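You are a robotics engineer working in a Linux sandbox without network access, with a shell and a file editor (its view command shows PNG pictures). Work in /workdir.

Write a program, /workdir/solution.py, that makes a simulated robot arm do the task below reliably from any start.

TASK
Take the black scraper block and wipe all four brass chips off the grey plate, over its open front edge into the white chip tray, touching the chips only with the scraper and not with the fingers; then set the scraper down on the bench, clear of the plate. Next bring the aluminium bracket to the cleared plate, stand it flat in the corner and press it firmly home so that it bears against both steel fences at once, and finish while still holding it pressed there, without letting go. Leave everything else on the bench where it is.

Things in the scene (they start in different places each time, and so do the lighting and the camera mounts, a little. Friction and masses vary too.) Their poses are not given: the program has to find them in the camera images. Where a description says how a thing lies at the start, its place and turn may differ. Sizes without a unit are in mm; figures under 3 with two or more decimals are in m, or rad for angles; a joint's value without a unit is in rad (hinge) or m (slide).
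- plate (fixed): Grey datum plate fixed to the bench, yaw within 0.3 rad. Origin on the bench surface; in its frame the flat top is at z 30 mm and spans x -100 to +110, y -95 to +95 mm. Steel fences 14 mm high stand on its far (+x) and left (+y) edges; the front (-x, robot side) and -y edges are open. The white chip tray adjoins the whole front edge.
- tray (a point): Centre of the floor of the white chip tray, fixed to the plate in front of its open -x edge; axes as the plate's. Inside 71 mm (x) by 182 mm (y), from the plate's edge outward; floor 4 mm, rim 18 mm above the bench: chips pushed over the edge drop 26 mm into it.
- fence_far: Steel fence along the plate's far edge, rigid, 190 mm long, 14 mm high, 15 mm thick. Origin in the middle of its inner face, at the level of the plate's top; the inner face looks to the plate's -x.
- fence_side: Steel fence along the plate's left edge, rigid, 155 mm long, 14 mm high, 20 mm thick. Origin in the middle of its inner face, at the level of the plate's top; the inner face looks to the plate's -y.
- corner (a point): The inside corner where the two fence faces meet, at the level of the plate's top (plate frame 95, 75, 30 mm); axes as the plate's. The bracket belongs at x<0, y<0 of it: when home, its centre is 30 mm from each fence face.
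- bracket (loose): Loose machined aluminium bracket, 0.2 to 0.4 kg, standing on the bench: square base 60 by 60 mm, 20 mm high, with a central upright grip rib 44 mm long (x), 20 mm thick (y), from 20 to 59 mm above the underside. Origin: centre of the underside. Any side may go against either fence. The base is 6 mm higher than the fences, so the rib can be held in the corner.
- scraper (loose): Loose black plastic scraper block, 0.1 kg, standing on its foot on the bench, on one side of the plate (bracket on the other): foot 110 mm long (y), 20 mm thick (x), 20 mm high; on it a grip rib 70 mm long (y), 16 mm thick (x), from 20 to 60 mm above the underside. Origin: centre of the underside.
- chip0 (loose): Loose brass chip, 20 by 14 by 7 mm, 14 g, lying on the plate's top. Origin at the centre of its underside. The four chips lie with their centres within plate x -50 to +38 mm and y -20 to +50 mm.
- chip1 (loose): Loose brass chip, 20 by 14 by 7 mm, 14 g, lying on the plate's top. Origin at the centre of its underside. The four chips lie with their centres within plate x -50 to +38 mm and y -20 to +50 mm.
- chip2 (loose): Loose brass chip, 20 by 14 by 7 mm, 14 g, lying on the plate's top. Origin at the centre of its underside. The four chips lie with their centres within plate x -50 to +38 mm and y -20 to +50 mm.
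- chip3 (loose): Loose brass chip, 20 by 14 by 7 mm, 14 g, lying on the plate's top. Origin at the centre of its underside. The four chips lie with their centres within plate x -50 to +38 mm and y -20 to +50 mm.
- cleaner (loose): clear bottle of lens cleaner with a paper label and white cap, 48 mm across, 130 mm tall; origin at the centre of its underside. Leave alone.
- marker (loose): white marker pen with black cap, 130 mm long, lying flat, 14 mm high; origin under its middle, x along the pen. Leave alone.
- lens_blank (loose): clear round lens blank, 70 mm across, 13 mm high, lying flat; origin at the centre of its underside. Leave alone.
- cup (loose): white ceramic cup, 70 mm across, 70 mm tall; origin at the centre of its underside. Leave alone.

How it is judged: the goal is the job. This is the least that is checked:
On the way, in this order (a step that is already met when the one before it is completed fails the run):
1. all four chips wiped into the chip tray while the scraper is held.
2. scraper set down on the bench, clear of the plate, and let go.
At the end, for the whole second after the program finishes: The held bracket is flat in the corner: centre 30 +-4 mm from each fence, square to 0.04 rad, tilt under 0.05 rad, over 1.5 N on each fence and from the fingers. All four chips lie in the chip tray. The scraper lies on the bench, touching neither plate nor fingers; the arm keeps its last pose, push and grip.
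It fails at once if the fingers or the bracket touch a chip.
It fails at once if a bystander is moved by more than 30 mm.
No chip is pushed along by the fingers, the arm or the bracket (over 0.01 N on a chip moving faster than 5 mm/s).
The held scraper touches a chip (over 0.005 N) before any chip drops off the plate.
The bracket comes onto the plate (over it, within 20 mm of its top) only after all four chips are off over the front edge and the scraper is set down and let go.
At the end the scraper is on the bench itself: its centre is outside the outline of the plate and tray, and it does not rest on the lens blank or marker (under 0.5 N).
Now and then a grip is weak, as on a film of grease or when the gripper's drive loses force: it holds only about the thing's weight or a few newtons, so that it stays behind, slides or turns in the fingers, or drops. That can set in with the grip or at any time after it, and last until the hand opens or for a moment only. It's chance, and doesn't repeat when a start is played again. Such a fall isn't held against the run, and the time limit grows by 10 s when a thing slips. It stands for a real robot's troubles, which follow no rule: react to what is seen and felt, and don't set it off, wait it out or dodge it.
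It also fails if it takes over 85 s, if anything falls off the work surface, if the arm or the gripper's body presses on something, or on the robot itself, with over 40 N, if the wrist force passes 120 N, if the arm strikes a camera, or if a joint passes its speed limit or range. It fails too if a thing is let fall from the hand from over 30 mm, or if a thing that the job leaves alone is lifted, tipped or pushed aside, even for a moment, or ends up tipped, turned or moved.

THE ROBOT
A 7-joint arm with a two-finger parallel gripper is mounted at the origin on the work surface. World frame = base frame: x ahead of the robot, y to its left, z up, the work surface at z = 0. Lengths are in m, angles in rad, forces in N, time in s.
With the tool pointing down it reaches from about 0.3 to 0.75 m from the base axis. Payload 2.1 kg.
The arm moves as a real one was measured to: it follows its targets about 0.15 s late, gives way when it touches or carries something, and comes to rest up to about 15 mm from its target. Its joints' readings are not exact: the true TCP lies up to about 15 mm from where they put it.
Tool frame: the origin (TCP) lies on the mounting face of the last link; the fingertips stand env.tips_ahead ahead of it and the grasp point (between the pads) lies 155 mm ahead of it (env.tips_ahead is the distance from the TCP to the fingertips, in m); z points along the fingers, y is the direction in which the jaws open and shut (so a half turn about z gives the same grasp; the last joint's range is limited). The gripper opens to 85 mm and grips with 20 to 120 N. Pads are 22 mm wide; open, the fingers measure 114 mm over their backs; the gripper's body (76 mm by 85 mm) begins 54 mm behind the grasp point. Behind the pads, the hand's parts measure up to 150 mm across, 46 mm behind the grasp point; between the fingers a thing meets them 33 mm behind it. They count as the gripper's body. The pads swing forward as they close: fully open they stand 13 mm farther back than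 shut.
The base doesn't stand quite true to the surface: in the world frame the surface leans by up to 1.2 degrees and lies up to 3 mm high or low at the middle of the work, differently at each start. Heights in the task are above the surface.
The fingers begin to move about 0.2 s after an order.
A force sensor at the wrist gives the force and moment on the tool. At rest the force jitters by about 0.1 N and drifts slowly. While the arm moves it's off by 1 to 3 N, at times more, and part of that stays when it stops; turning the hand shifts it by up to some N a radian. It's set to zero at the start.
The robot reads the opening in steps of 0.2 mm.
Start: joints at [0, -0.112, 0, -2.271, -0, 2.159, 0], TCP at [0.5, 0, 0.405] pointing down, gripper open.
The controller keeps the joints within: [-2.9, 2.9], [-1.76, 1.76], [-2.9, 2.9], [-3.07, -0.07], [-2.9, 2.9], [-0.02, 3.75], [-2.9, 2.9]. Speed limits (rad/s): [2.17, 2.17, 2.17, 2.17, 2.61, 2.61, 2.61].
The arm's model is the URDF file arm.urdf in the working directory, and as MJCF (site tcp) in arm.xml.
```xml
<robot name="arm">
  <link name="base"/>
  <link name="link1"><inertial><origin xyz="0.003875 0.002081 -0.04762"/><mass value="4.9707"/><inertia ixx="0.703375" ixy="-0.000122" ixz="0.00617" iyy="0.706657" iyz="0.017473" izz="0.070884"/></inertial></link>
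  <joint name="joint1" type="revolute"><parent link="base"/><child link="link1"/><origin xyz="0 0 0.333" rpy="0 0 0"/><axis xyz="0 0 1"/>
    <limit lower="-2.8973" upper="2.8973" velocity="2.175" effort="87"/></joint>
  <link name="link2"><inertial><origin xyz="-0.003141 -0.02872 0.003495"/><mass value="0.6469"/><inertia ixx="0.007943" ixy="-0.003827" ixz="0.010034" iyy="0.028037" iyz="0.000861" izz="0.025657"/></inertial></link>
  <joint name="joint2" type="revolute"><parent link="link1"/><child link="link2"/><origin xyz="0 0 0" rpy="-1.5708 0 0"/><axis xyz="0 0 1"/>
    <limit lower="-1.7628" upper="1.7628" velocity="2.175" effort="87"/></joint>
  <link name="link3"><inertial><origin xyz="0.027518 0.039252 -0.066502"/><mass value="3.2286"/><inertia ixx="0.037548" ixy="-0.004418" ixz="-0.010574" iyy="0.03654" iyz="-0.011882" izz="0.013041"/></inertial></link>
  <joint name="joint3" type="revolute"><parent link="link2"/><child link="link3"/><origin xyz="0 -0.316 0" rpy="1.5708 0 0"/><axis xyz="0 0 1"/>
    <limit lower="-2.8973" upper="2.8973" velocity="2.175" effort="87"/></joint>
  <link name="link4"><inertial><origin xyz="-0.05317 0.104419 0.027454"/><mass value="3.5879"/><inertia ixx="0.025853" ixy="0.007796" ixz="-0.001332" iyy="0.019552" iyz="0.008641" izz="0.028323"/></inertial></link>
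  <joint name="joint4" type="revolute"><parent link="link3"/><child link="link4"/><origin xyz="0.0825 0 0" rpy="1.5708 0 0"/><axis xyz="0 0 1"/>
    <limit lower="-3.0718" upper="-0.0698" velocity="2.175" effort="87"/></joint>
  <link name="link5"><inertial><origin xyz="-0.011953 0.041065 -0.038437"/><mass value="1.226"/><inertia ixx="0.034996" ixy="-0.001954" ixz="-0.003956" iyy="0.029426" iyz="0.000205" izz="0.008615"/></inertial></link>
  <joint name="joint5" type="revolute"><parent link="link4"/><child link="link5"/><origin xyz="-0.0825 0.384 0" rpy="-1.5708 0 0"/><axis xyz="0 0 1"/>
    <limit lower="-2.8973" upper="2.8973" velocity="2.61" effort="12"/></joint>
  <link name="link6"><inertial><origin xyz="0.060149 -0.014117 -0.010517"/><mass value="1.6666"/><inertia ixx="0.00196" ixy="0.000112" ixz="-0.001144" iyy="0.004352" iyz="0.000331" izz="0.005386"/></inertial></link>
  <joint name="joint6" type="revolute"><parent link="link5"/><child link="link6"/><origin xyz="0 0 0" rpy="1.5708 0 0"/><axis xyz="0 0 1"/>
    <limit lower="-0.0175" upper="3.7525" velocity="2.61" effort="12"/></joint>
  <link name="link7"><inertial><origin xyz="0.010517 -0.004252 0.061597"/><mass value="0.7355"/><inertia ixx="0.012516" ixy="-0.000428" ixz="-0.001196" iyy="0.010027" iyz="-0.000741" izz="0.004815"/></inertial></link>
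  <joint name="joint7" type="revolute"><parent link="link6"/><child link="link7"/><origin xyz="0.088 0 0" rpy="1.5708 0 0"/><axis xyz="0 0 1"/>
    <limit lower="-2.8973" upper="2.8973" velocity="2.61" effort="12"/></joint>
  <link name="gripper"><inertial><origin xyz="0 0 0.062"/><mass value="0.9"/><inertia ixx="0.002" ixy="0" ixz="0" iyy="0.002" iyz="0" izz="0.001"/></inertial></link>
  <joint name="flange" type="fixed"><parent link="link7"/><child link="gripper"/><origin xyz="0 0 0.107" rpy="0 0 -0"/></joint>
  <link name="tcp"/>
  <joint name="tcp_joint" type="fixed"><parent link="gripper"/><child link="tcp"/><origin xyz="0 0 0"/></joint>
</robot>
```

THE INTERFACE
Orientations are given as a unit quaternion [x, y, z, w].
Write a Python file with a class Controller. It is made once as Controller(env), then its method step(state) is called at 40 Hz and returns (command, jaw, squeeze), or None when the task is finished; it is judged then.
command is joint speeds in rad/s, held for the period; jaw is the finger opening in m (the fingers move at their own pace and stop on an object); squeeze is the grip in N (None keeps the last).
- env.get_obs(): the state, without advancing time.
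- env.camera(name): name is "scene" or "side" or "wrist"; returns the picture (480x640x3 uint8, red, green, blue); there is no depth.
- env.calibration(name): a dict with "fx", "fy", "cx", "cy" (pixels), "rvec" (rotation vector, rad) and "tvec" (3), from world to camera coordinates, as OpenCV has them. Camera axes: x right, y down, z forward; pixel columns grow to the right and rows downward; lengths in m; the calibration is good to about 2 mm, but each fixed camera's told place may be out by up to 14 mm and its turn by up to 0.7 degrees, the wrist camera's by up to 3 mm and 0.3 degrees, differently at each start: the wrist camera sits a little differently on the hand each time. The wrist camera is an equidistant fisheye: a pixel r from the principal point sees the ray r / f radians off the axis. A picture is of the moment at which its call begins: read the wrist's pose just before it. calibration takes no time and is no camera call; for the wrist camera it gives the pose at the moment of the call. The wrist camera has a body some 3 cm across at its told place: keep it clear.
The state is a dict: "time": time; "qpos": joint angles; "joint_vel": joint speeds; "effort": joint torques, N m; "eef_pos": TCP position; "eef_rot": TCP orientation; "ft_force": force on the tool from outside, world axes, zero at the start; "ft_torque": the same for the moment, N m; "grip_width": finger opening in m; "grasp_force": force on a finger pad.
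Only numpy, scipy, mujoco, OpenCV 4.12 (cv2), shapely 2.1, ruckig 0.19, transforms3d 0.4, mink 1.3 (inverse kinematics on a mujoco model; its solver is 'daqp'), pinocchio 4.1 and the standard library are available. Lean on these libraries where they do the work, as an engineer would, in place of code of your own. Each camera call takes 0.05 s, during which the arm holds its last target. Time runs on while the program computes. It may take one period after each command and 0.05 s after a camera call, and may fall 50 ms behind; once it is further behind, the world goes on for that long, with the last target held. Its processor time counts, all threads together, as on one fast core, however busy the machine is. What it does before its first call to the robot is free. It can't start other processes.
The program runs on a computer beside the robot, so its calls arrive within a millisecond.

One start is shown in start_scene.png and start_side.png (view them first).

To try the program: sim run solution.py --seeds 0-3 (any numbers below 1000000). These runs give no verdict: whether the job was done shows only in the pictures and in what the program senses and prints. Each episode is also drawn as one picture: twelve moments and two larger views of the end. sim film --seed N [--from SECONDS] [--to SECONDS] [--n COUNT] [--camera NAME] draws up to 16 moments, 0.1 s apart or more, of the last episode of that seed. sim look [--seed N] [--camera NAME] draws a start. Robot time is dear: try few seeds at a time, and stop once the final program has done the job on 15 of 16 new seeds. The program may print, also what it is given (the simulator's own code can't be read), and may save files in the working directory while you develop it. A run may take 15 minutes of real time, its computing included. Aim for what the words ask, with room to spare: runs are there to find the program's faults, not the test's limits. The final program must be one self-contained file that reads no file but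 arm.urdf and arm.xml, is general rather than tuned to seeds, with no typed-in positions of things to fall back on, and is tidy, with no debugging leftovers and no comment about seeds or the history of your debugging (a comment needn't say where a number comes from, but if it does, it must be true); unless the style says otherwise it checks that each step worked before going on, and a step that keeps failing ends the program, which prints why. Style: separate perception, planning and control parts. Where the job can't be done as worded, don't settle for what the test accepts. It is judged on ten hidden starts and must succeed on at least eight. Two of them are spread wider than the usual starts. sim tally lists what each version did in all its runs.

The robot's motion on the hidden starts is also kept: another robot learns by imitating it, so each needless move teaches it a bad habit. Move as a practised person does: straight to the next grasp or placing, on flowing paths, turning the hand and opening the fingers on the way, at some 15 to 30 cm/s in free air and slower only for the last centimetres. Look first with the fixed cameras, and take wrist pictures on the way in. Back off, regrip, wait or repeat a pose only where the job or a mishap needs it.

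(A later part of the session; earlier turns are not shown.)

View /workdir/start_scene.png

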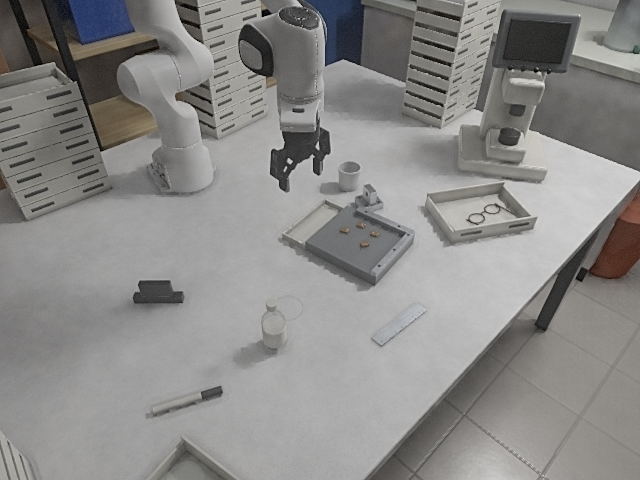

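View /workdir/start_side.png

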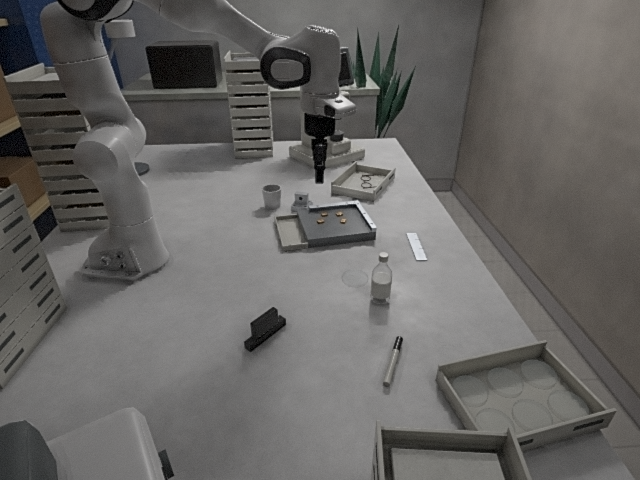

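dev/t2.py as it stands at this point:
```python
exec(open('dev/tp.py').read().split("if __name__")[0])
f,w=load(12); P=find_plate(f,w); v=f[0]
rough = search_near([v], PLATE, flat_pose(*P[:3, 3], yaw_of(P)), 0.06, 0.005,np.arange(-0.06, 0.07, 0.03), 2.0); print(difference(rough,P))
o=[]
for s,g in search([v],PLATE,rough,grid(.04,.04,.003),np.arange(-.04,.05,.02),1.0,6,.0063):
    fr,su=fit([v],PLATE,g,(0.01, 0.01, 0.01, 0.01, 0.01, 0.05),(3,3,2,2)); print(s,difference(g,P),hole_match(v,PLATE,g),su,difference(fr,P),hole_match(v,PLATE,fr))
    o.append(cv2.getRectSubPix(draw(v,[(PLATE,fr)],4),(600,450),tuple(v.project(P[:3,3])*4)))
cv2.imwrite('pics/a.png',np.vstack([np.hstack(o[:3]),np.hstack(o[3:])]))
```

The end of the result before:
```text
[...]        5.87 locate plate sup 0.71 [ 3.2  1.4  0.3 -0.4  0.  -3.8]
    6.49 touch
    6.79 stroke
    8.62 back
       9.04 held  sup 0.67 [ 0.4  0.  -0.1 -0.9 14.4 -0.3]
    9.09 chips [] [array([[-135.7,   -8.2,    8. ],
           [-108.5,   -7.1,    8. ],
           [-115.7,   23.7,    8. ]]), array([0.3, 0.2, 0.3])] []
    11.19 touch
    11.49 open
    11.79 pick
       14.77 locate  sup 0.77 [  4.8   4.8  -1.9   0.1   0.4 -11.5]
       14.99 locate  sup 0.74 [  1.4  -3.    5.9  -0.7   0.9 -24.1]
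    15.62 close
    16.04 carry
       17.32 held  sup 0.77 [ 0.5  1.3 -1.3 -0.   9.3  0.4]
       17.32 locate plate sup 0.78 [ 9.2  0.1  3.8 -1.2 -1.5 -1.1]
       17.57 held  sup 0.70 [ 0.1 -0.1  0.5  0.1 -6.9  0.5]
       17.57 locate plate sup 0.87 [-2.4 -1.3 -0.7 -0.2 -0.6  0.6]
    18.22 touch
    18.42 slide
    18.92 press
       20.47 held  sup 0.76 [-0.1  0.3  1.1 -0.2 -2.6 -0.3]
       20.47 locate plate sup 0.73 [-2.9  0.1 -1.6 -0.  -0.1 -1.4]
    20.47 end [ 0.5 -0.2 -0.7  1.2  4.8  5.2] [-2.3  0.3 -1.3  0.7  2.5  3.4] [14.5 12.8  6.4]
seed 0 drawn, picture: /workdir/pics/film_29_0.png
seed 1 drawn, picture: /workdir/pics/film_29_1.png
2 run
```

View /workdir/pics/film_29_0.png

```bash
cd /workdir; cat > dev/show.py <<'E'
import pickle,sys
exec(open('dev/full.py').read())
def draw(im,v,sh,T,col):
    for p in v.edges_of(sh,T)[1]:
        if abs(p).max()<2000: cv2.circle(im,tuple(np.round(p).astype(int).tolist()),1,col,-1)
out=[]
for s in sys.argv[1].split(','):
  R=pickle.load(open(f'data/run{s}.pkl','rb'))
  t0,t1=map(float,sys.argv[2:4]) if len(sys.argv)>2 else (0.5,99)
  for i,(n,o,c,im) in enumerate(R['pics']):
    if not t0<=o['time']<=t1 or (n!='wrist' and len(sys.argv)<5): continue
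    v=View(im,c,o['grip_width'] if n=='wrist' else None); im=im[...,::-1].copy()
    if n=='wrist': im=(255*(im/255)**.7).astype(np.uint8)
    for k,kind,sh,T,su in R['fits']:
        if k==i: draw(im,v,globals()[sh],T,(0,0,255) if kind!='held' else (0,255,0))
    cv2.drawContours(im,cv2.findContours(v.clear,cv2.RETR_LIST,cv2.CHAIN_APPROX_SIMPLE)[0],-1,(255,128,0),1)
    cv2.putText(im,'%s %.2f'%(s,o['time']),(8,22),0,.7,(0,0,200),2); out.append(im)
out=out[:12]
while len(out)%3: out.append(out[0]*0)
cv2.imwrite('pics/a.png',np.vstack([np.hstack(out[i:i+3]) for i in range(0,len(out),3)]))
E
cat > dev/tr.py <<'E'
import pickle,sys
exec(open('dev/full.py').read())
np.set_printoptions(precision=1,suppress=True,linewidth=200,formatter={'float':'{:6.1f}'.format})
R=pickle.load(open(f'data/run{sys.argv[1]}.pkl','rb')); L=R['log']; t0,t1=map(float,sys.argv[2:4]); k=int(sys.argv[4]) if len(sys.argv)>4 else 2
T=np.array([l['t'] for l in L]); P=np.array([l['ref'][:3,3] for l in L]); H=np.array([l['hand'][:3,3] for l in L]); V=np.linalg.norm(np.gradient(H,T,axis=0),axis=1)
N=list(R['notes'])
for i,l in enumerate(L):
    if t0<=l['t']<=t1 and i%k==0:
        j=np.argmin(abs(T-l['t']+.125)); n=[x[1] for x in N if l['t']-k*.025-.001<x[0]<=l['t']]
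        print('%.2f z%4.0f v%4.0f'%(l['t'],H[i,2]*1e3,V[i]*1e3),difference(l['hand'],L[j]['ref'])*1e3,'F',l['st']['ft_force'],'w %.1f g %.0f cpu %.0f'%(l['st']['grip_width']*1e3,l['st']['grasp_force'],max(x['cpu'] for x in L[max(i-k+1,0):i+1])*1e3),*n)
E
python dev/show.py 0; python dev/tr.py 0 2.0 10.8 3;python dev/tr.py 0 16 20 3
```

View /workdir/pics/a.png

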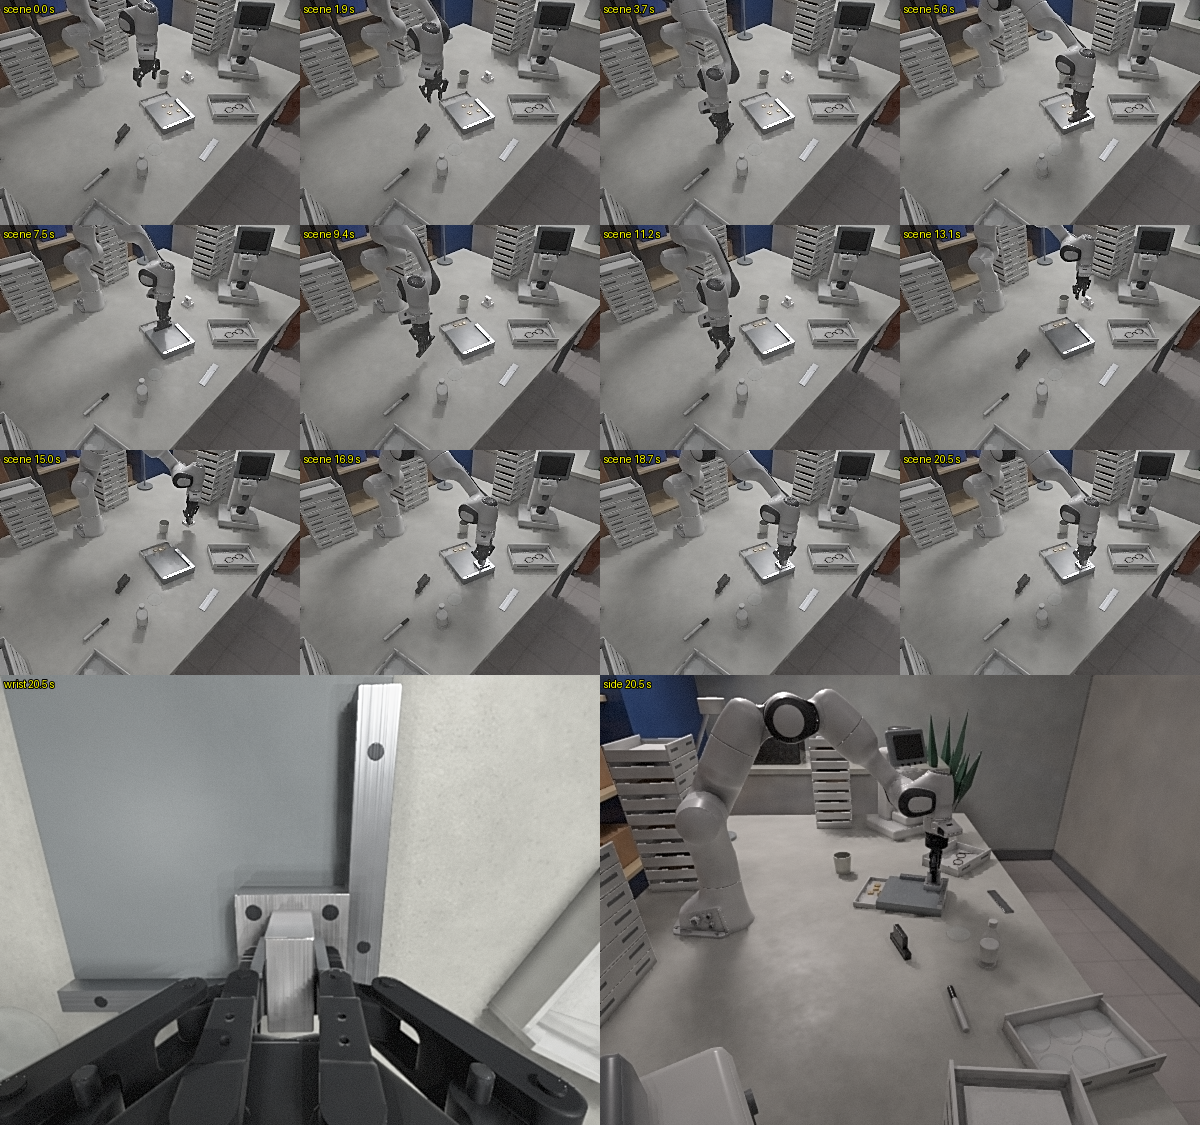

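```text
2.03 z 189 v 114 [   0.2   -0.6   -0.8   -1.7   -0.0   -2.1] F [   3.6   -0.2    0.2] w 43.9 g 0 cpu 2
2.16 z 181 v 132 [  -0.1    2.0    0.9   -2.7   -1.2  -13.2] F [   1.9   -0.9   -0.3] w 43.9 g 0 cpu 33
2.23 z 176 v 125 [  -1.7    6.4    4.4   -3.0   -0.1   28.4] F [   2.5   -1.2    0.6] w 43.9 g 0 cpu 1
2.31 z 170 v 168 [  -1.5    3.8    3.2   -3.8   -2.0   -4.3] F [   2.9   -0.2    2.3] w 43.9 g 0 cpu 2
2.38 z 161 v 208 [  -1.5    2.2    2.9   -4.4   -2.8   -8.7] F [   2.7   -3.5   -0.0] w 43.9 g 0 cpu 2
2.51 z 139 v 272 [  -1.0   -0.9    0.5   -3.6   -1.7  -10.7] F [   3.3   -2.9    0.4] w 43.9 g 0 cpu 24
2.58 z 122 v 261 [  -0.2   -4.6   -6.2   -2.7    0.1  -30.1] F [   3.0   -5.8   -0.7] w 43.9 g 0 cpu 1
2.66 z 104 v 255 [   1.1   -0.7    2.9   -1.1    2.1  -28.7] F [   4.9   -5.0    0.7] w 43.9 g 0 cpu 2
2.73 z  85 v 250 [   1.5   -1.5    3.2   -1.9    2.0  -27.3] F [   5.1   -3.9   -2.5] w 43.9 g 0 cpu 0
2.81 z  68 v 198 [   1.2   -1.6    1.0   -1.3    2.7  -14.3] F [   4.5   -4.3   -1.7] w 43.9 g 0 cpu 2
2.88 z  56 v 135 [   0.5   -1.1   -1.7    0.0    3.3   -4.3] F [   4.0   -5.1   -1.1] w 43.9 g 0 cpu 2
2.96 z  48 v  82 [   0.2   -0.5   -3.5    1.2    3.1    2.0] F [   3.6   -3.9   -0.5] w 43.9 g 0 cpu 2
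3.03 z  43 v  31 [   0.2   -0.1   -3.9    1.9    2.1    3.0] F [   4.1   -4.5   -0.6] w 43.9 g 0 cpu 2
3.11 z  43 v   5 [   0.4    0.3   -3.2    2.5    1.4    3.3] F [   4.4   -3.6    0.1] w 43.9 g 0 cpu 2 close
3.18 z  43 v   3 [   0.6    0.4   -2.8    2.7    0.9    3.4] F [   3.8   -4.0   -0.4] w 43.9 g 0 cpu 2
3.26 z  43 v   3 [   0.7    0.3   -2.6    2.6    0.6    3.6] F [   4.0   -3.9   -0.2] w 43.9 g 0 cpu 2
3.33 z  43 v   8 [   0.8    0.3   -2.3    2.1    0.1    4.1] F [   4.1   -4.2   -0.5] w 38.1 g 0 cpu 2
3.41 z  44 v  10 [   1.1    0.1   -1.7    1.4   -0.8    4.7] F [   3.6   -4.3   -0.1] w 27.0 g 0 cpu 0
3.48 z  45 v  12 [   1.4   -0.1   -1.1    0.7   -1.8    5.1] F [   4.4   -3.1   -0.9] w 15.7 g 11 cpu 2
3.56 z  45 v   3 [   1.6   -0.2   -0.4    0.4   -2.9    5.1] F [   4.0   -4.2   -0.8] w 15.1 g 78 cpu 1 carry
3.63 z  45 v   6 [   1.5   -0.3   -0.4    0.3   -2.9    4.9] F [   3.5   -4.0   -1.8] w 15.1 g 78 cpu 1
3.71 z  47 v  36 [   1.9   -0.5   -0.2   -0.4   -4.8    4.7] F [   3.9   -4.5   -2.1] w 15.1 g 78 cpu 2
3.78 z  51 v  90 [   2.0   -0.6   -0.1   -0.9   -6.5    4.6] F [   4.0   -4.5   -2.0] w 15.6 g 31 cpu 0
3.86 z  60 v 155 [   1.7   -0.5   -0.1   -0.7   -6.0    4.9] F [   4.3   -3.9   -2.8] w 15.7 g 29 cpu 2
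3.93 z  74 v 197 [   1.3   -0.4   -0.1   -0.4   -4.7    4.9] F [   3.0   -3.6   -2.7] w 15.7 g 29 cpu 0
4.01 z  89 v 193 [   0.9    0.0   -0.2    0.0   -3.9    4.5] F [   3.5   -4.4   -0.5] w 15.7 g 29 cpu 2
4.08 z 102 v 190 [  -0.3    0.1   -0.3    0.4   -3.2    3.8] F [   3.5   -6.7   -0.1] w 15.7 g 29 cpu 1
4.16 z 112 v 220 [  -1.2   -0.1   -0.2    0.4   -2.4    2.2] F [   3.2   -8.5   -1.0] w 15.7 g 29 cpu 2
4.23 z 120 v 264 [  -1.4   -0.2    0.0    0.5   -2.2    0.3] F [   3.2   -6.7    0.6] w 15.7 g 29 cpu 0
4.31 z 125 v 283 [  -1.3   -0.1    0.5    1.0   -2.6   -2.0] F [   4.0   -4.5   -0.8] w 15.7 g 29 cpu 2
4.38 z 128 v 287 [  -1.6    0.4    1.6    1.7   -3.0   -4.0] F [   1.7   -3.3   -0.7] w 15.7 g 29 cpu 2
4.46 z 129 v 287 [  -1.7    1.1    2.6    2.5   -3.4   -5.0] F [   5.1   -3.8   -2.2] w 15.7 g 29 cpu 2
4.53 z 130 v 282 [  -1.8    1.4    2.8    2.7   -3.0   -5.0] F [   4.8   -3.7   -1.8] w 15.7 g 29 cpu 0
4.61 z 129 v 276 [  -1.8    1.3    2.3    2.0   -2.2   -4.5] F [   4.7   -5.1   -0.7] w 15.7 g 29 cpu 2
4.68 z 128 v 275 [  -1.6    0.8    1.5    1.4   -1.1   -4.0] F [   3.1   -8.6   -0.2] w 15.7 g 29 cpu 2
4.81 z 127 v 273 [  -1.1    0.1    0.0    1.6    0.4   -3.1] F [   3.4   -7.9   -1.6] w 15.7 g 29 cpu 53
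4.88 z 126 v 217 [  -3.6   -7.8   -0.7    4.0    1.6   19.1] F [   4.9   -7.2   -0.2] w 15.7 g 29 cpu 2
4.96 z 124 v 245 [  -1.4   -4.8   -1.1    2.0    2.5    4.4] F [   3.5   -8.3   -0.1] w 15.7 g 29 cpu 1
5.08 z 121 v 263 [  -0.5   -2.3   -0.1   -1.6    1.0    2.1] F [   4.4   -5.4   -2.1] w 15.7 g 29 cpu 41
5.16 z 116 v 196 [  -1.3   -0.8    0.2   -2.7    1.4    2.3] F [   2.3   -6.8   -2.5] w 15.7 g 29 cpu 1
5.23 z 110 v 145 [  -1.6    0.7    0.4   -2.9    2.3    2.6] F [   4.8   -6.2   -0.4] w 15.7 g 29 cpu 2
5.31 z 102 v 110 [  -2.9    1.7    0.4   -3.3    8.8    3.0] F [   4.3   -6.1   -2.3] w 15.7 g 29 cpu 2
5.38 z  95 v  81 [  -2.8    1.6    0.2   -4.0   10.3    3.3] F [   3.4   -6.3   -1.9] w 15.7 g 29 cpu 3
5.46 z  90 v  57 [  -2.2    0.6   -0.4   -4.1    8.8    2.0] F [   3.0   -7.2   -1.0] w 15.7 g 29 cpu 1
5.53 z  86 v  45 [  -1.4   -0.2   -0.9   -4.2    6.4    0.8] F [   3.7   -7.3   -0.7] w 15.7 g 29 cpu 2
5.61 z  84 v  29 [  -0.8   -0.3   -1.0   -3.8    4.2    0.6] F [   3.6   -6.7   -1.2] w 15.7 g 29 cpu 1
5.68 z  82 v   8 [  -0.4   -0.2   -0.8   -3.4    2.6    0.8] F [   3.8   -6.8   -1.0] w 15.7 g 29 cpu 2 touch
5.76 z  82 v   2 [  -0.2   -0.1   -0.5   -3.2    1.6    0.8] F [   3.8   -7.0   -0.6] w 15.7 g 29 cpu 2 touch
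5.83 z  82 v   3 [  -0.2   -0.1   -0.6   -3.2    1.7    0.8] F [   3.4   -6.8   -1.0] w 15.7 g 29 cpu 2
5.91 z  82 v  17 [  -0.5   -0.2   -1.3   -3.4    2.7    0.8] F [   3.7   -7.0   -0.5] w 15.7 g 29 cpu 0
5.98 z  80 v  21 [  -1.0   -0.3   -2.7   -3.7    4.9    0.8] F [   3.9   -6.9   -0.2] w 15.7 g 29 cpu 2 stroke
6.06 z  79 v  10 [  -1.5   -0.3   -4.0   -4.0    6.9    0.9] F [   3.2   -6.8    1.4] w 15.7 g 29 cpu 2 stroke
6.13 z  79 v   2 [  -1.3   -0.4   -4.1   -4.0    6.7    0.8] F [   3.2   -6.8    0.3] w 15.7 g 28 cpu 2
6.21 z  78 v  12 [   0.4   -0.8   -4.3   -3.5    4.5    1.1] F [   4.8   -7.3    2.2] w 15.7 g 28 cpu 1
6.28 z  78 v  64 [   3.2   -1.5   -4.5   -2.4   -0.6    2.7] F [   4.5   -7.5    2.7] w 15.7 g 28 cpu 2
6.36 z  78 v  96 [   5.2   -1.8   -4.9   -1.3   -3.9    2.8] F [   5.0   -7.5    2.8] w 15.7 g 30 cpu 0
6.43 z  78 v 123 [   6.0   -1.4   -4.8   -0.6   -5.2    2.0] F [   4.0   -7.5    2.8] w 15.7 g 29 cpu 0
6.51 z  78 v 137 [   5.4   -0.7   -4.7   -0.1   -4.6    1.0] F [   2.9   -7.8    2.6] w 15.7 g 29 cpu 2
6.58 z  78 v 141 [   4.1    0.2   -4.7    0.4   -3.4    0.2] F [   3.7   -8.0    2.7] w 15.7 g 29 cpu 1
6.66 z  78 v 140 [   2.6    0.8   -4.6    0.9   -2.0   -0.6] F [   5.9   -7.1    3.0] w 15.7 g 29 cpu 2
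6.73 z  77 v 137 [   1.2    1.0   -4.5    1.4   -0.7   -1.2] F [   4.0   -7.5    3.1] w 15.7 g 29 cpu 3
6.81 z  77 v 130 [   0.1    0.9   -4.5    2.0    0.2   -1.7] F [   4.7   -7.9    2.5] w 15.7 g 28 cpu 1
6.88 z  77 v 125 [  -0.5    0.4   -4.4    1.9    0.5   -1.8] F [   4.9   -7.1    4.0] w 15.7 g 28 cpu 3
6.96 z  77 v 120 [  -0.8   -0.0   -4.3    1.4    0.5   -1.8] F [   4.0   -7.4    3.1] w 15.7 g 28 cpu 1
7.03 z  77 v 119 [  -0.9   -0.3   -4.2    0.9    0.3   -1.5] F [   5.1   -8.1    2.9] w 15.7 g 28 cpu 0
7.11 z  77 v 119 [  -0.8   -0.4   -4.1    0.5    0.2   -1.3] F [   4.2   -6.5    3.0] w 15.7 g 28 cpu 2
7.18 z  77 v 119 [  -0.7   -0.3   -4.0    0.6    0.3   -1.2] F [   3.9   -6.6    3.3] w 15.7 g 28 cpu 3
7.26 z  77 v 118 [  -0.6   -0.2   -4.0    1.0    0.4   -1.1] F [   4.2   -6.5    2.1] w 15.7 g 28 cpu 2
7.33 z  77 v 106 [  -0.5   -0.0   -3.9    1.3    0.6   -1.2] F [   4.4   -7.4    2.4] w 15.7 g 28 cpu 1
7.41 z  77 v  88 [  -0.3    0.0   -3.8    1.4    0.7   -1.2] F [   3.6   -6.3    2.9] w 15.7 g 28 cpu 8
7.48 z  77 v  80 [  -0.4    0.0   -3.8    1.2    0.8   -1.0] F [   4.5   -6.6    2.4] w 15.7 g 28 cpu 3
7.56 z  77 v  79 [  -0.3   -0.0   -3.7    1.0    0.7   -0.8] F [   4.7   -6.7    2.2] w 15.7 g 28 cpu 2
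7.63 z  77 v  77 [  -0.3   -0.1   -3.6    0.7    0.7   -0.6] F [   3.9   -7.1    2.7] w 15.7 g 28 cpu 1
7.71 z  77 v  59 [  -0.2   -0.1   -3.6    0.7    0.8   -0.6] F [   3.3   -6.3    2.7] w 15.7 g 28 cpu 0
7.78 z  77 v  25 [  -0.2   -0.1   -3.5    0.8    0.9   -0.6] F [   3.9   -6.5    2.4] w 15.7 g 28 cpu 1
7.86 z  77 v   3 [  -0.4    0.0   -3.5    0.7    1.2    0.1] F [   4.0   -7.2    2.8] w 15.7 g 28 cpu 3 back
7.93 z  77 v  13 [  -0.2    0.1   -3.2    0.9    0.6    0.2] F [   3.6   -6.4   -1.4] w 15.7 g 27 cpu 0
8.01 z  79 v  52 [   0.8    0.5   -2.3    1.9   -3.3    0.4] F [   3.2   -7.3   -2.3] w 15.7 g 27 cpu 1
8.08 z  85 v  99 [   1.6    0.8   -1.1    2.5   -7.0    0.6] F [   3.8   -6.3   -2.0] w 15.7 g 27 cpu 2
8.16 z  94 v 129 [   1.4    0.5   -0.5    1.6   -7.4    0.4] F [   2.7   -7.0   -1.2] w 15.7 g 27 cpu 0
8.33 z 115 v 113 [   0.8   -3.1    5.2   -2.4   -5.2   -3.4] F [   3.9   -8.6    1.0] w 15.7 g 27 cpu 29 chips
8.41 z 118 v 139 [  -0.8   11.3   -1.4   -3.4   -4.7  -13.6] F [   2.8   -3.7   -0.2] w 15.7 g 27 cpu 3
8.48 z 121 v 310 [  -1.0   14.1   -2.7   -5.1   -2.6  -11.2] F [   1.9   -3.0    0.3] w 15.7 g 27 cpu 0
8.56 z 123 v 422 [   0.7    6.7   -2.3   -6.6   -2.1   -2.2] F [   3.8   -6.9   -1.3] w 15.7 g 28 cpu 1
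8.63 z 125 v 411 [   2.1   -4.2   -0.9   -6.7   -2.7    2.4] F [   5.1  -10.3   -2.7] w 15.7 g 28 cpu 0
8.71 z 127 v 334 [   2.0  -11.4    0.6   -5.8   -3.4    5.1] F [   4.6   -9.9    1.5] w 15.7 g 28 cpu 2
8.78 z 127 v 262 [   0.3  -12.6    1.1   -4.4   -2.8    7.7] F [   6.9   -6.8   -1.3] w 15.7 g 28 cpu 1
8.86 z 128 v 217 [  -2.0   -9.4    1.3   -3.0   -2.2    9.8] F [   2.5   -6.0   -3.3] w 15.7 g 28 cpu 2
8.93 z 129 v 212 [  -3.1   -4.3    2.2   -2.0   -4.0   11.3] F [   1.3   -4.8   -0.3] w 15.7 g 28 cpu 1
9.01 z 130 v 235 [  -3.0    0.2    3.1   -1.5   -6.8   11.5] F [   4.3   -4.1    0.7] w 15.7 g 28 cpu 2
9.08 z 130 v 264 [  -2.4    2.5    3.6   -1.3   -7.7   10.2] F [   2.3   -5.1    0.3] w 15.7 g 28 cpu 2
9.16 z 130 v 288 [  -1.8    2.8    3.4   -1.4   -7.4    7.7] F [   4.6   -3.9    0.3] w 15.7 g 28 cpu 0
9.23 z 127 v 297 [  -1.2    1.8    2.7   -1.3   -6.2    4.6] F [   3.8   -3.9   -0.8] w 15.7 g 28 cpu 1
9.31 z 122 v 274 [  -1.4    0.8    1.6   -0.3   -1.3    1.7] F [   4.0   -6.2   -0.8] w 15.7 g 28 cpu 1
9.38 z 113 v 233 [  -2.0    0.2    0.7    1.5    5.1   -0.6] F [   3.8   -6.3    0.7] w 15.7 g 28 cpu 1
9.46 z 102 v 203 [  -1.6   -0.2    0.1    1.8    6.1   -2.5] F [   4.0   -6.2    0.6] w 15.7 g 28 cpu 1
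9.53 z  89 v 197 [  -1.0   -0.2   -0.5    2.4    5.0   -4.3] F [   4.7   -5.5   -1.1] w 15.7 g 28 cpu 0
9.61 z  75 v 181 [  -0.6    0.1   -0.8    3.4    3.4   -5.5] F [   6.0   -4.9    0.1] w 15.7 g 28 cpu 1
9.68 z  63 v 125 [  -0.4    0.6   -1.0    4.5    2.1   -5.2] F [   4.6   -4.4   -1.9] w 15.7 g 28 cpu 3
9.76 z  56 v  67 [  -0.4    0.9   -0.9    5.1    1.2   -4.9] F [   4.3   -4.0   -1.9] w 15.7 g 28 cpu 2
9.83 z  52 v  40 [  -0.4    1.0   -0.7    5.0    0.4   -4.7] F [   3.9   -3.9   -0.9] w 15.7 g 28 cpu 0
9.91 z  50 v  33 [  -0.4    0.9   -0.3    4.3   -0.3   -3.8] F [   3.6   -3.7   -1.4] w 15.7 g 28 cpu 2
9.98 z  47 v  20 [  -0.4    0.9    0.1    3.4   -0.7   -2.4] F [   3.4   -3.7   -1.6] w 15.7 g 28 cpu 1
10.06 z  47 v   4 [  -0.4    0.8    0.4    2.7   -0.6   -1.1] F [   4.1   -3.7   -1.1] w 15.7 g 28 cpu 2 touch
10.13 z  47 v   1 [  -0.5    0.8    0.5    2.1   -0.2    0.2] F [   4.2   -4.1   -1.0] w 15.7 g 28 cpu 2
10.21 z  46 v  12 [  -0.7    0.8    0.1    1.7    0.6    1.3] F [   3.7   -3.8   -0.7] w 15.7 g 28 cpu 2
10.28 z  45 v  25 [  -1.4    0.9   -1.2    2.1    3.0    1.9] F [   3.7   -4.2   -0.9] w 15.7 g 28 cpu 2
10.36 z  44 v   6 [  -1.8    1.0   -2.2    2.6    4.7    1.8] F [   3.4   -4.0    1.4] w 15.7 g 30 cpu 0 open
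10.43 z  44 v   8 [  -1.5    0.8   -2.1    2.5    4.3    1.7] F [   3.6   -3.8   -0.9] w 15.7 g 29 cpu 3
10.51 z  44 v  17 [  -0.8    0.4   -1.6    2.0    2.9    1.5] F [   4.0   -4.2   -0.8] w 15.7 g 28 cpu 2
10.58 z  45 v  18 [   0.2   -0.1   -0.9    1.4    1.0    1.2] F [   3.9   -4.2    0.3] w 21.6 g 0 cpu 0
10.66 z  46 v   8 [   1.0   -0.5   -0.3    0.9   -0.4    1.0] F [   4.4   -4.4    0.4] w 32.7 g 0 cpu 4 pick
10.73 z  46 v   1 [   1.1   -0.6   -0.3    0.7   -0.7    0.9] F [   3.9   -4.1   -0.2] w 43.3 g 0 cpu 2
16.06 z 127 v 275 [  -1.5   -0.3    2.8    3.9   -8.2   -0.1] F [   2.4   -1.2   -1.4] w 19.2 g 80 cpu 40
16.13 z 126 v 223 [  -7.7    6.9    2.2    3.7   -7.7    4.3] F [   1.6   -1.7   -3.1] w 19.2 g 80 cpu 3
16.21 z 126 v 260 [  -5.5    4.3    2.0    3.2   -7.9    2.5] F [   0.5   -0.5   -2.7] w 19.2 g 80 cpu 2
16.33 z 122 v 281 [  -2.2    2.8    2.3    1.8   -8.5    2.0] F [   3.8   -2.0   -1.5] w 19.2 g 80 cpu 36
16.41 z 116 v 207 [  -0.5    1.5    2.1    0.7   -4.3    0.5] F [   1.4   -2.3   -0.1] w 19.2 g 80 cpu 0
16.48 z 108 v 166 [  -0.8   -0.4    1.2   -0.4    4.2   -0.5] F [   2.8   -2.1   -2.2] w 19.2 g 80 cpu 2
16.56 z  98 v 126 [  -0.7   -2.2    0.0    0.9    7.5   -3.2] F [   0.9   -2.2   -3.3] w 19.2 g 80 cpu 0
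16.63 z  91 v  83 [   0.1   -2.6   -1.0    3.0    7.9   -3.9] F [   1.6   -0.6   -3.3] w 19.2 g 80 cpu 1
16.71 z  86 v  53 [   0.7   -1.8   -1.8    4.5    6.8   -1.9] F [   1.0    0.1   -2.5] w 19.2 g 80 cpu 0
16.78 z  83 v  39 [   1.0   -0.5   -1.9    5.3    5.2    1.0] F [   1.1   -0.2   -2.3] w 19.2 g 80 cpu 2
16.86 z  81 v  21 [   1.1    0.5   -1.4    4.9    3.7    2.8] F [   1.6   -0.5   -2.5] w 19.2 g 80 cpu 1
16.93 z  80 v   4 [   1.0    1.1   -0.8    3.9    2.6    3.3] F [   1.4   -0.4   -2.1] w 19.2 g 80 cpu 1 touch
17.01 z  80 v   4 [   1.1    1.1   -0.6    2.6    1.9    3.2] F [   1.4   -0.6   -2.0] w 19.2 g 80 cpu 1 touch
17.08 z  80 v  15 [   0.6    0.7   -1.0    1.3    2.6    2.7] F [   1.7   -0.5   -1.1] w 19.2 g 80 cpu 1
17.16 z  79 v   1 [   0.4    0.6   -1.3    0.5    3.1    1.9] F [   1.3    0.3    3.2] w 19.2 g 80 cpu 3 slide
17.23 z  79 v   0 [   0.3    0.6   -1.3    0.5    3.1    1.5] F [   1.2   -0.2    2.9] w 19.2 g 80 cpu 3
17.31 z  79 v   2 [  -0.1    0.4   -1.3    0.6    3.2    1.5] F [   1.2   -0.2    2.6] w 19.2 g 80 cpu 1
17.38 z  79 v   9 [  -1.3   -0.4   -1.3    0.7    2.8    1.4] F [   0.3   -1.0    1.6] w 19.2 g 80 cpu 2
17.46 z  79 v  29 [  -2.4   -1.1   -1.2    1.3    1.3    0.5] F [   0.3   -0.8    0.7] w 19.2 g 80 cpu 2
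17.53 z  80 v  41 [  -2.4   -1.4   -1.1    2.2   -1.8   -0.4] F [   0.9   -0.2   -0.0] w 19.2 g 80 cpu 1
17.61 z  80 v  29 [  -2.1   -1.2   -1.0    2.8   -3.7   -1.0] F [   1.1    0.2    1.1] w 19.2 g 80 cpu 2
17.68 z  80 v   1 [  -2.2   -1.4   -1.1    2.0   -1.8   -1.1] F [  -0.5   -1.0    1.9] w 19.2 g 80 cpu 2 press
17.76 z  80 v   2 [  -2.1   -1.5   -1.1    1.6   -0.2   -1.1] F [  -1.8   -1.6    2.1] w 19.2 g 80 cpu 2
17.83 z  80 v   1 [  -2.1   -1.4   -1.1    1.7   -0.1   -1.0] F [  -2.7   -2.5    1.7] w 19.2 g 80 cpu 1
17.91 z  80 v   2 [  -2.0   -1.3   -1.0    1.7   -0.3   -1.0] F [  -3.4   -3.4    0.3] w 19.2 g 80 cpu 2
17.98 z  80 v   2 [  -1.9   -1.2   -0.9    1.8   -0.5   -0.9] F [  -5.3   -4.5    0.2] w 19.2 g 80 cpu 1
18.06 z  80 v   3 [  -1.7   -1.2   -0.9    1.9   -0.7   -0.9] F [  -7.3   -5.9    0.2] w 19.2 g 80 cpu 2
18.13 z  80 v   2 [  -1.6   -1.1   -0.8    1.9   -0.9   -0.8] F [  -9.7   -7.2    0.9] w 19.2 g 80 cpu 0
18.21 z  80 v   2 [  -1.4   -1.0   -0.8    2.0   -1.2   -0.7] F [ -12.2   -8.5    1.1] w 19.2 g 80 cpu 0
18.28 z  80 v   1 [  -1.3   -0.9   -0.8    2.0   -1.4   -0.6] F [ -14.0   -9.8    1.5] w 19.2 g 80 cpu 1
18.36 z  80 v   0 [  -1.3   -0.9   -0.8    2.0   -1.4   -0.6] F [ -14.5   -9.9    1.9] w 19.2 g 80 cpu 0
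18.43 z  80 v   0 [  -1.3   -0.9   -0.8    2.0   -1.4   -0.5] F [ -14.6  -10.0    2.1] w 19.2 g 80 cpu 0
18.51 z  80 v   1 [  -1.3   -0.9   -0.8    2.0   -1.4   -0.6] F [ -14.7   -9.9    2.3] w 19.2 g 80 cpu 2
18.58 z  80 v   0 [  -1.3   -0.9   -0.8    2.0   -1.3   -0.6] F [ -14.7  -10.1    2.4] w 19.2 g 80 cpu 1
18.66 z  80 v   1 [  -1.3   -0.9   -0.8    2.0   -1.3   -0.6] F [ -14.6  -10.0    2.3] w 19.2 g 80 cpu 2
18.73 z  80 v   1 [  -1.3   -0.9   -0.8    2.0   -1.4   -0.6] F [ -14.5   -9.8    2.4] w 19.2 g 80 cpu 2
18.81 z  80 v   1 [  -1.3   -0.9   -0.8    2.0   -1.3   -0.6] F [ -14.1   -9.9    2.6] w 19.2 g 80 cpu 2
18.88 z  80 v   1 [  -1.3   -0.9   -0.8    2.0   -1.3   -0.6] F [ -14.1   -9.9    2.7] w 19.2 g 80 cpu 2
18.96 z  80 v   1 [  -1.3   -0.9   -0.8    2.0   -1.3   -0.6] F [ -14.3   -9.9    2.7] w 19.2 g 80 cpu 2
19.03 z  80 v   1 [  -1.3   -0.9   -0.8    2.0   -1.3   -0.6] F [ -14.3   -9.9    2.6] w 19.2 g 80 cpu 0
19.11 z  80 v   0 [  -1.3   -0.9   -0.8    1.9   -1.3   -0.5] F [ -14.3   -9.9    2.8] w 19.2 g 80 cpu 0
```

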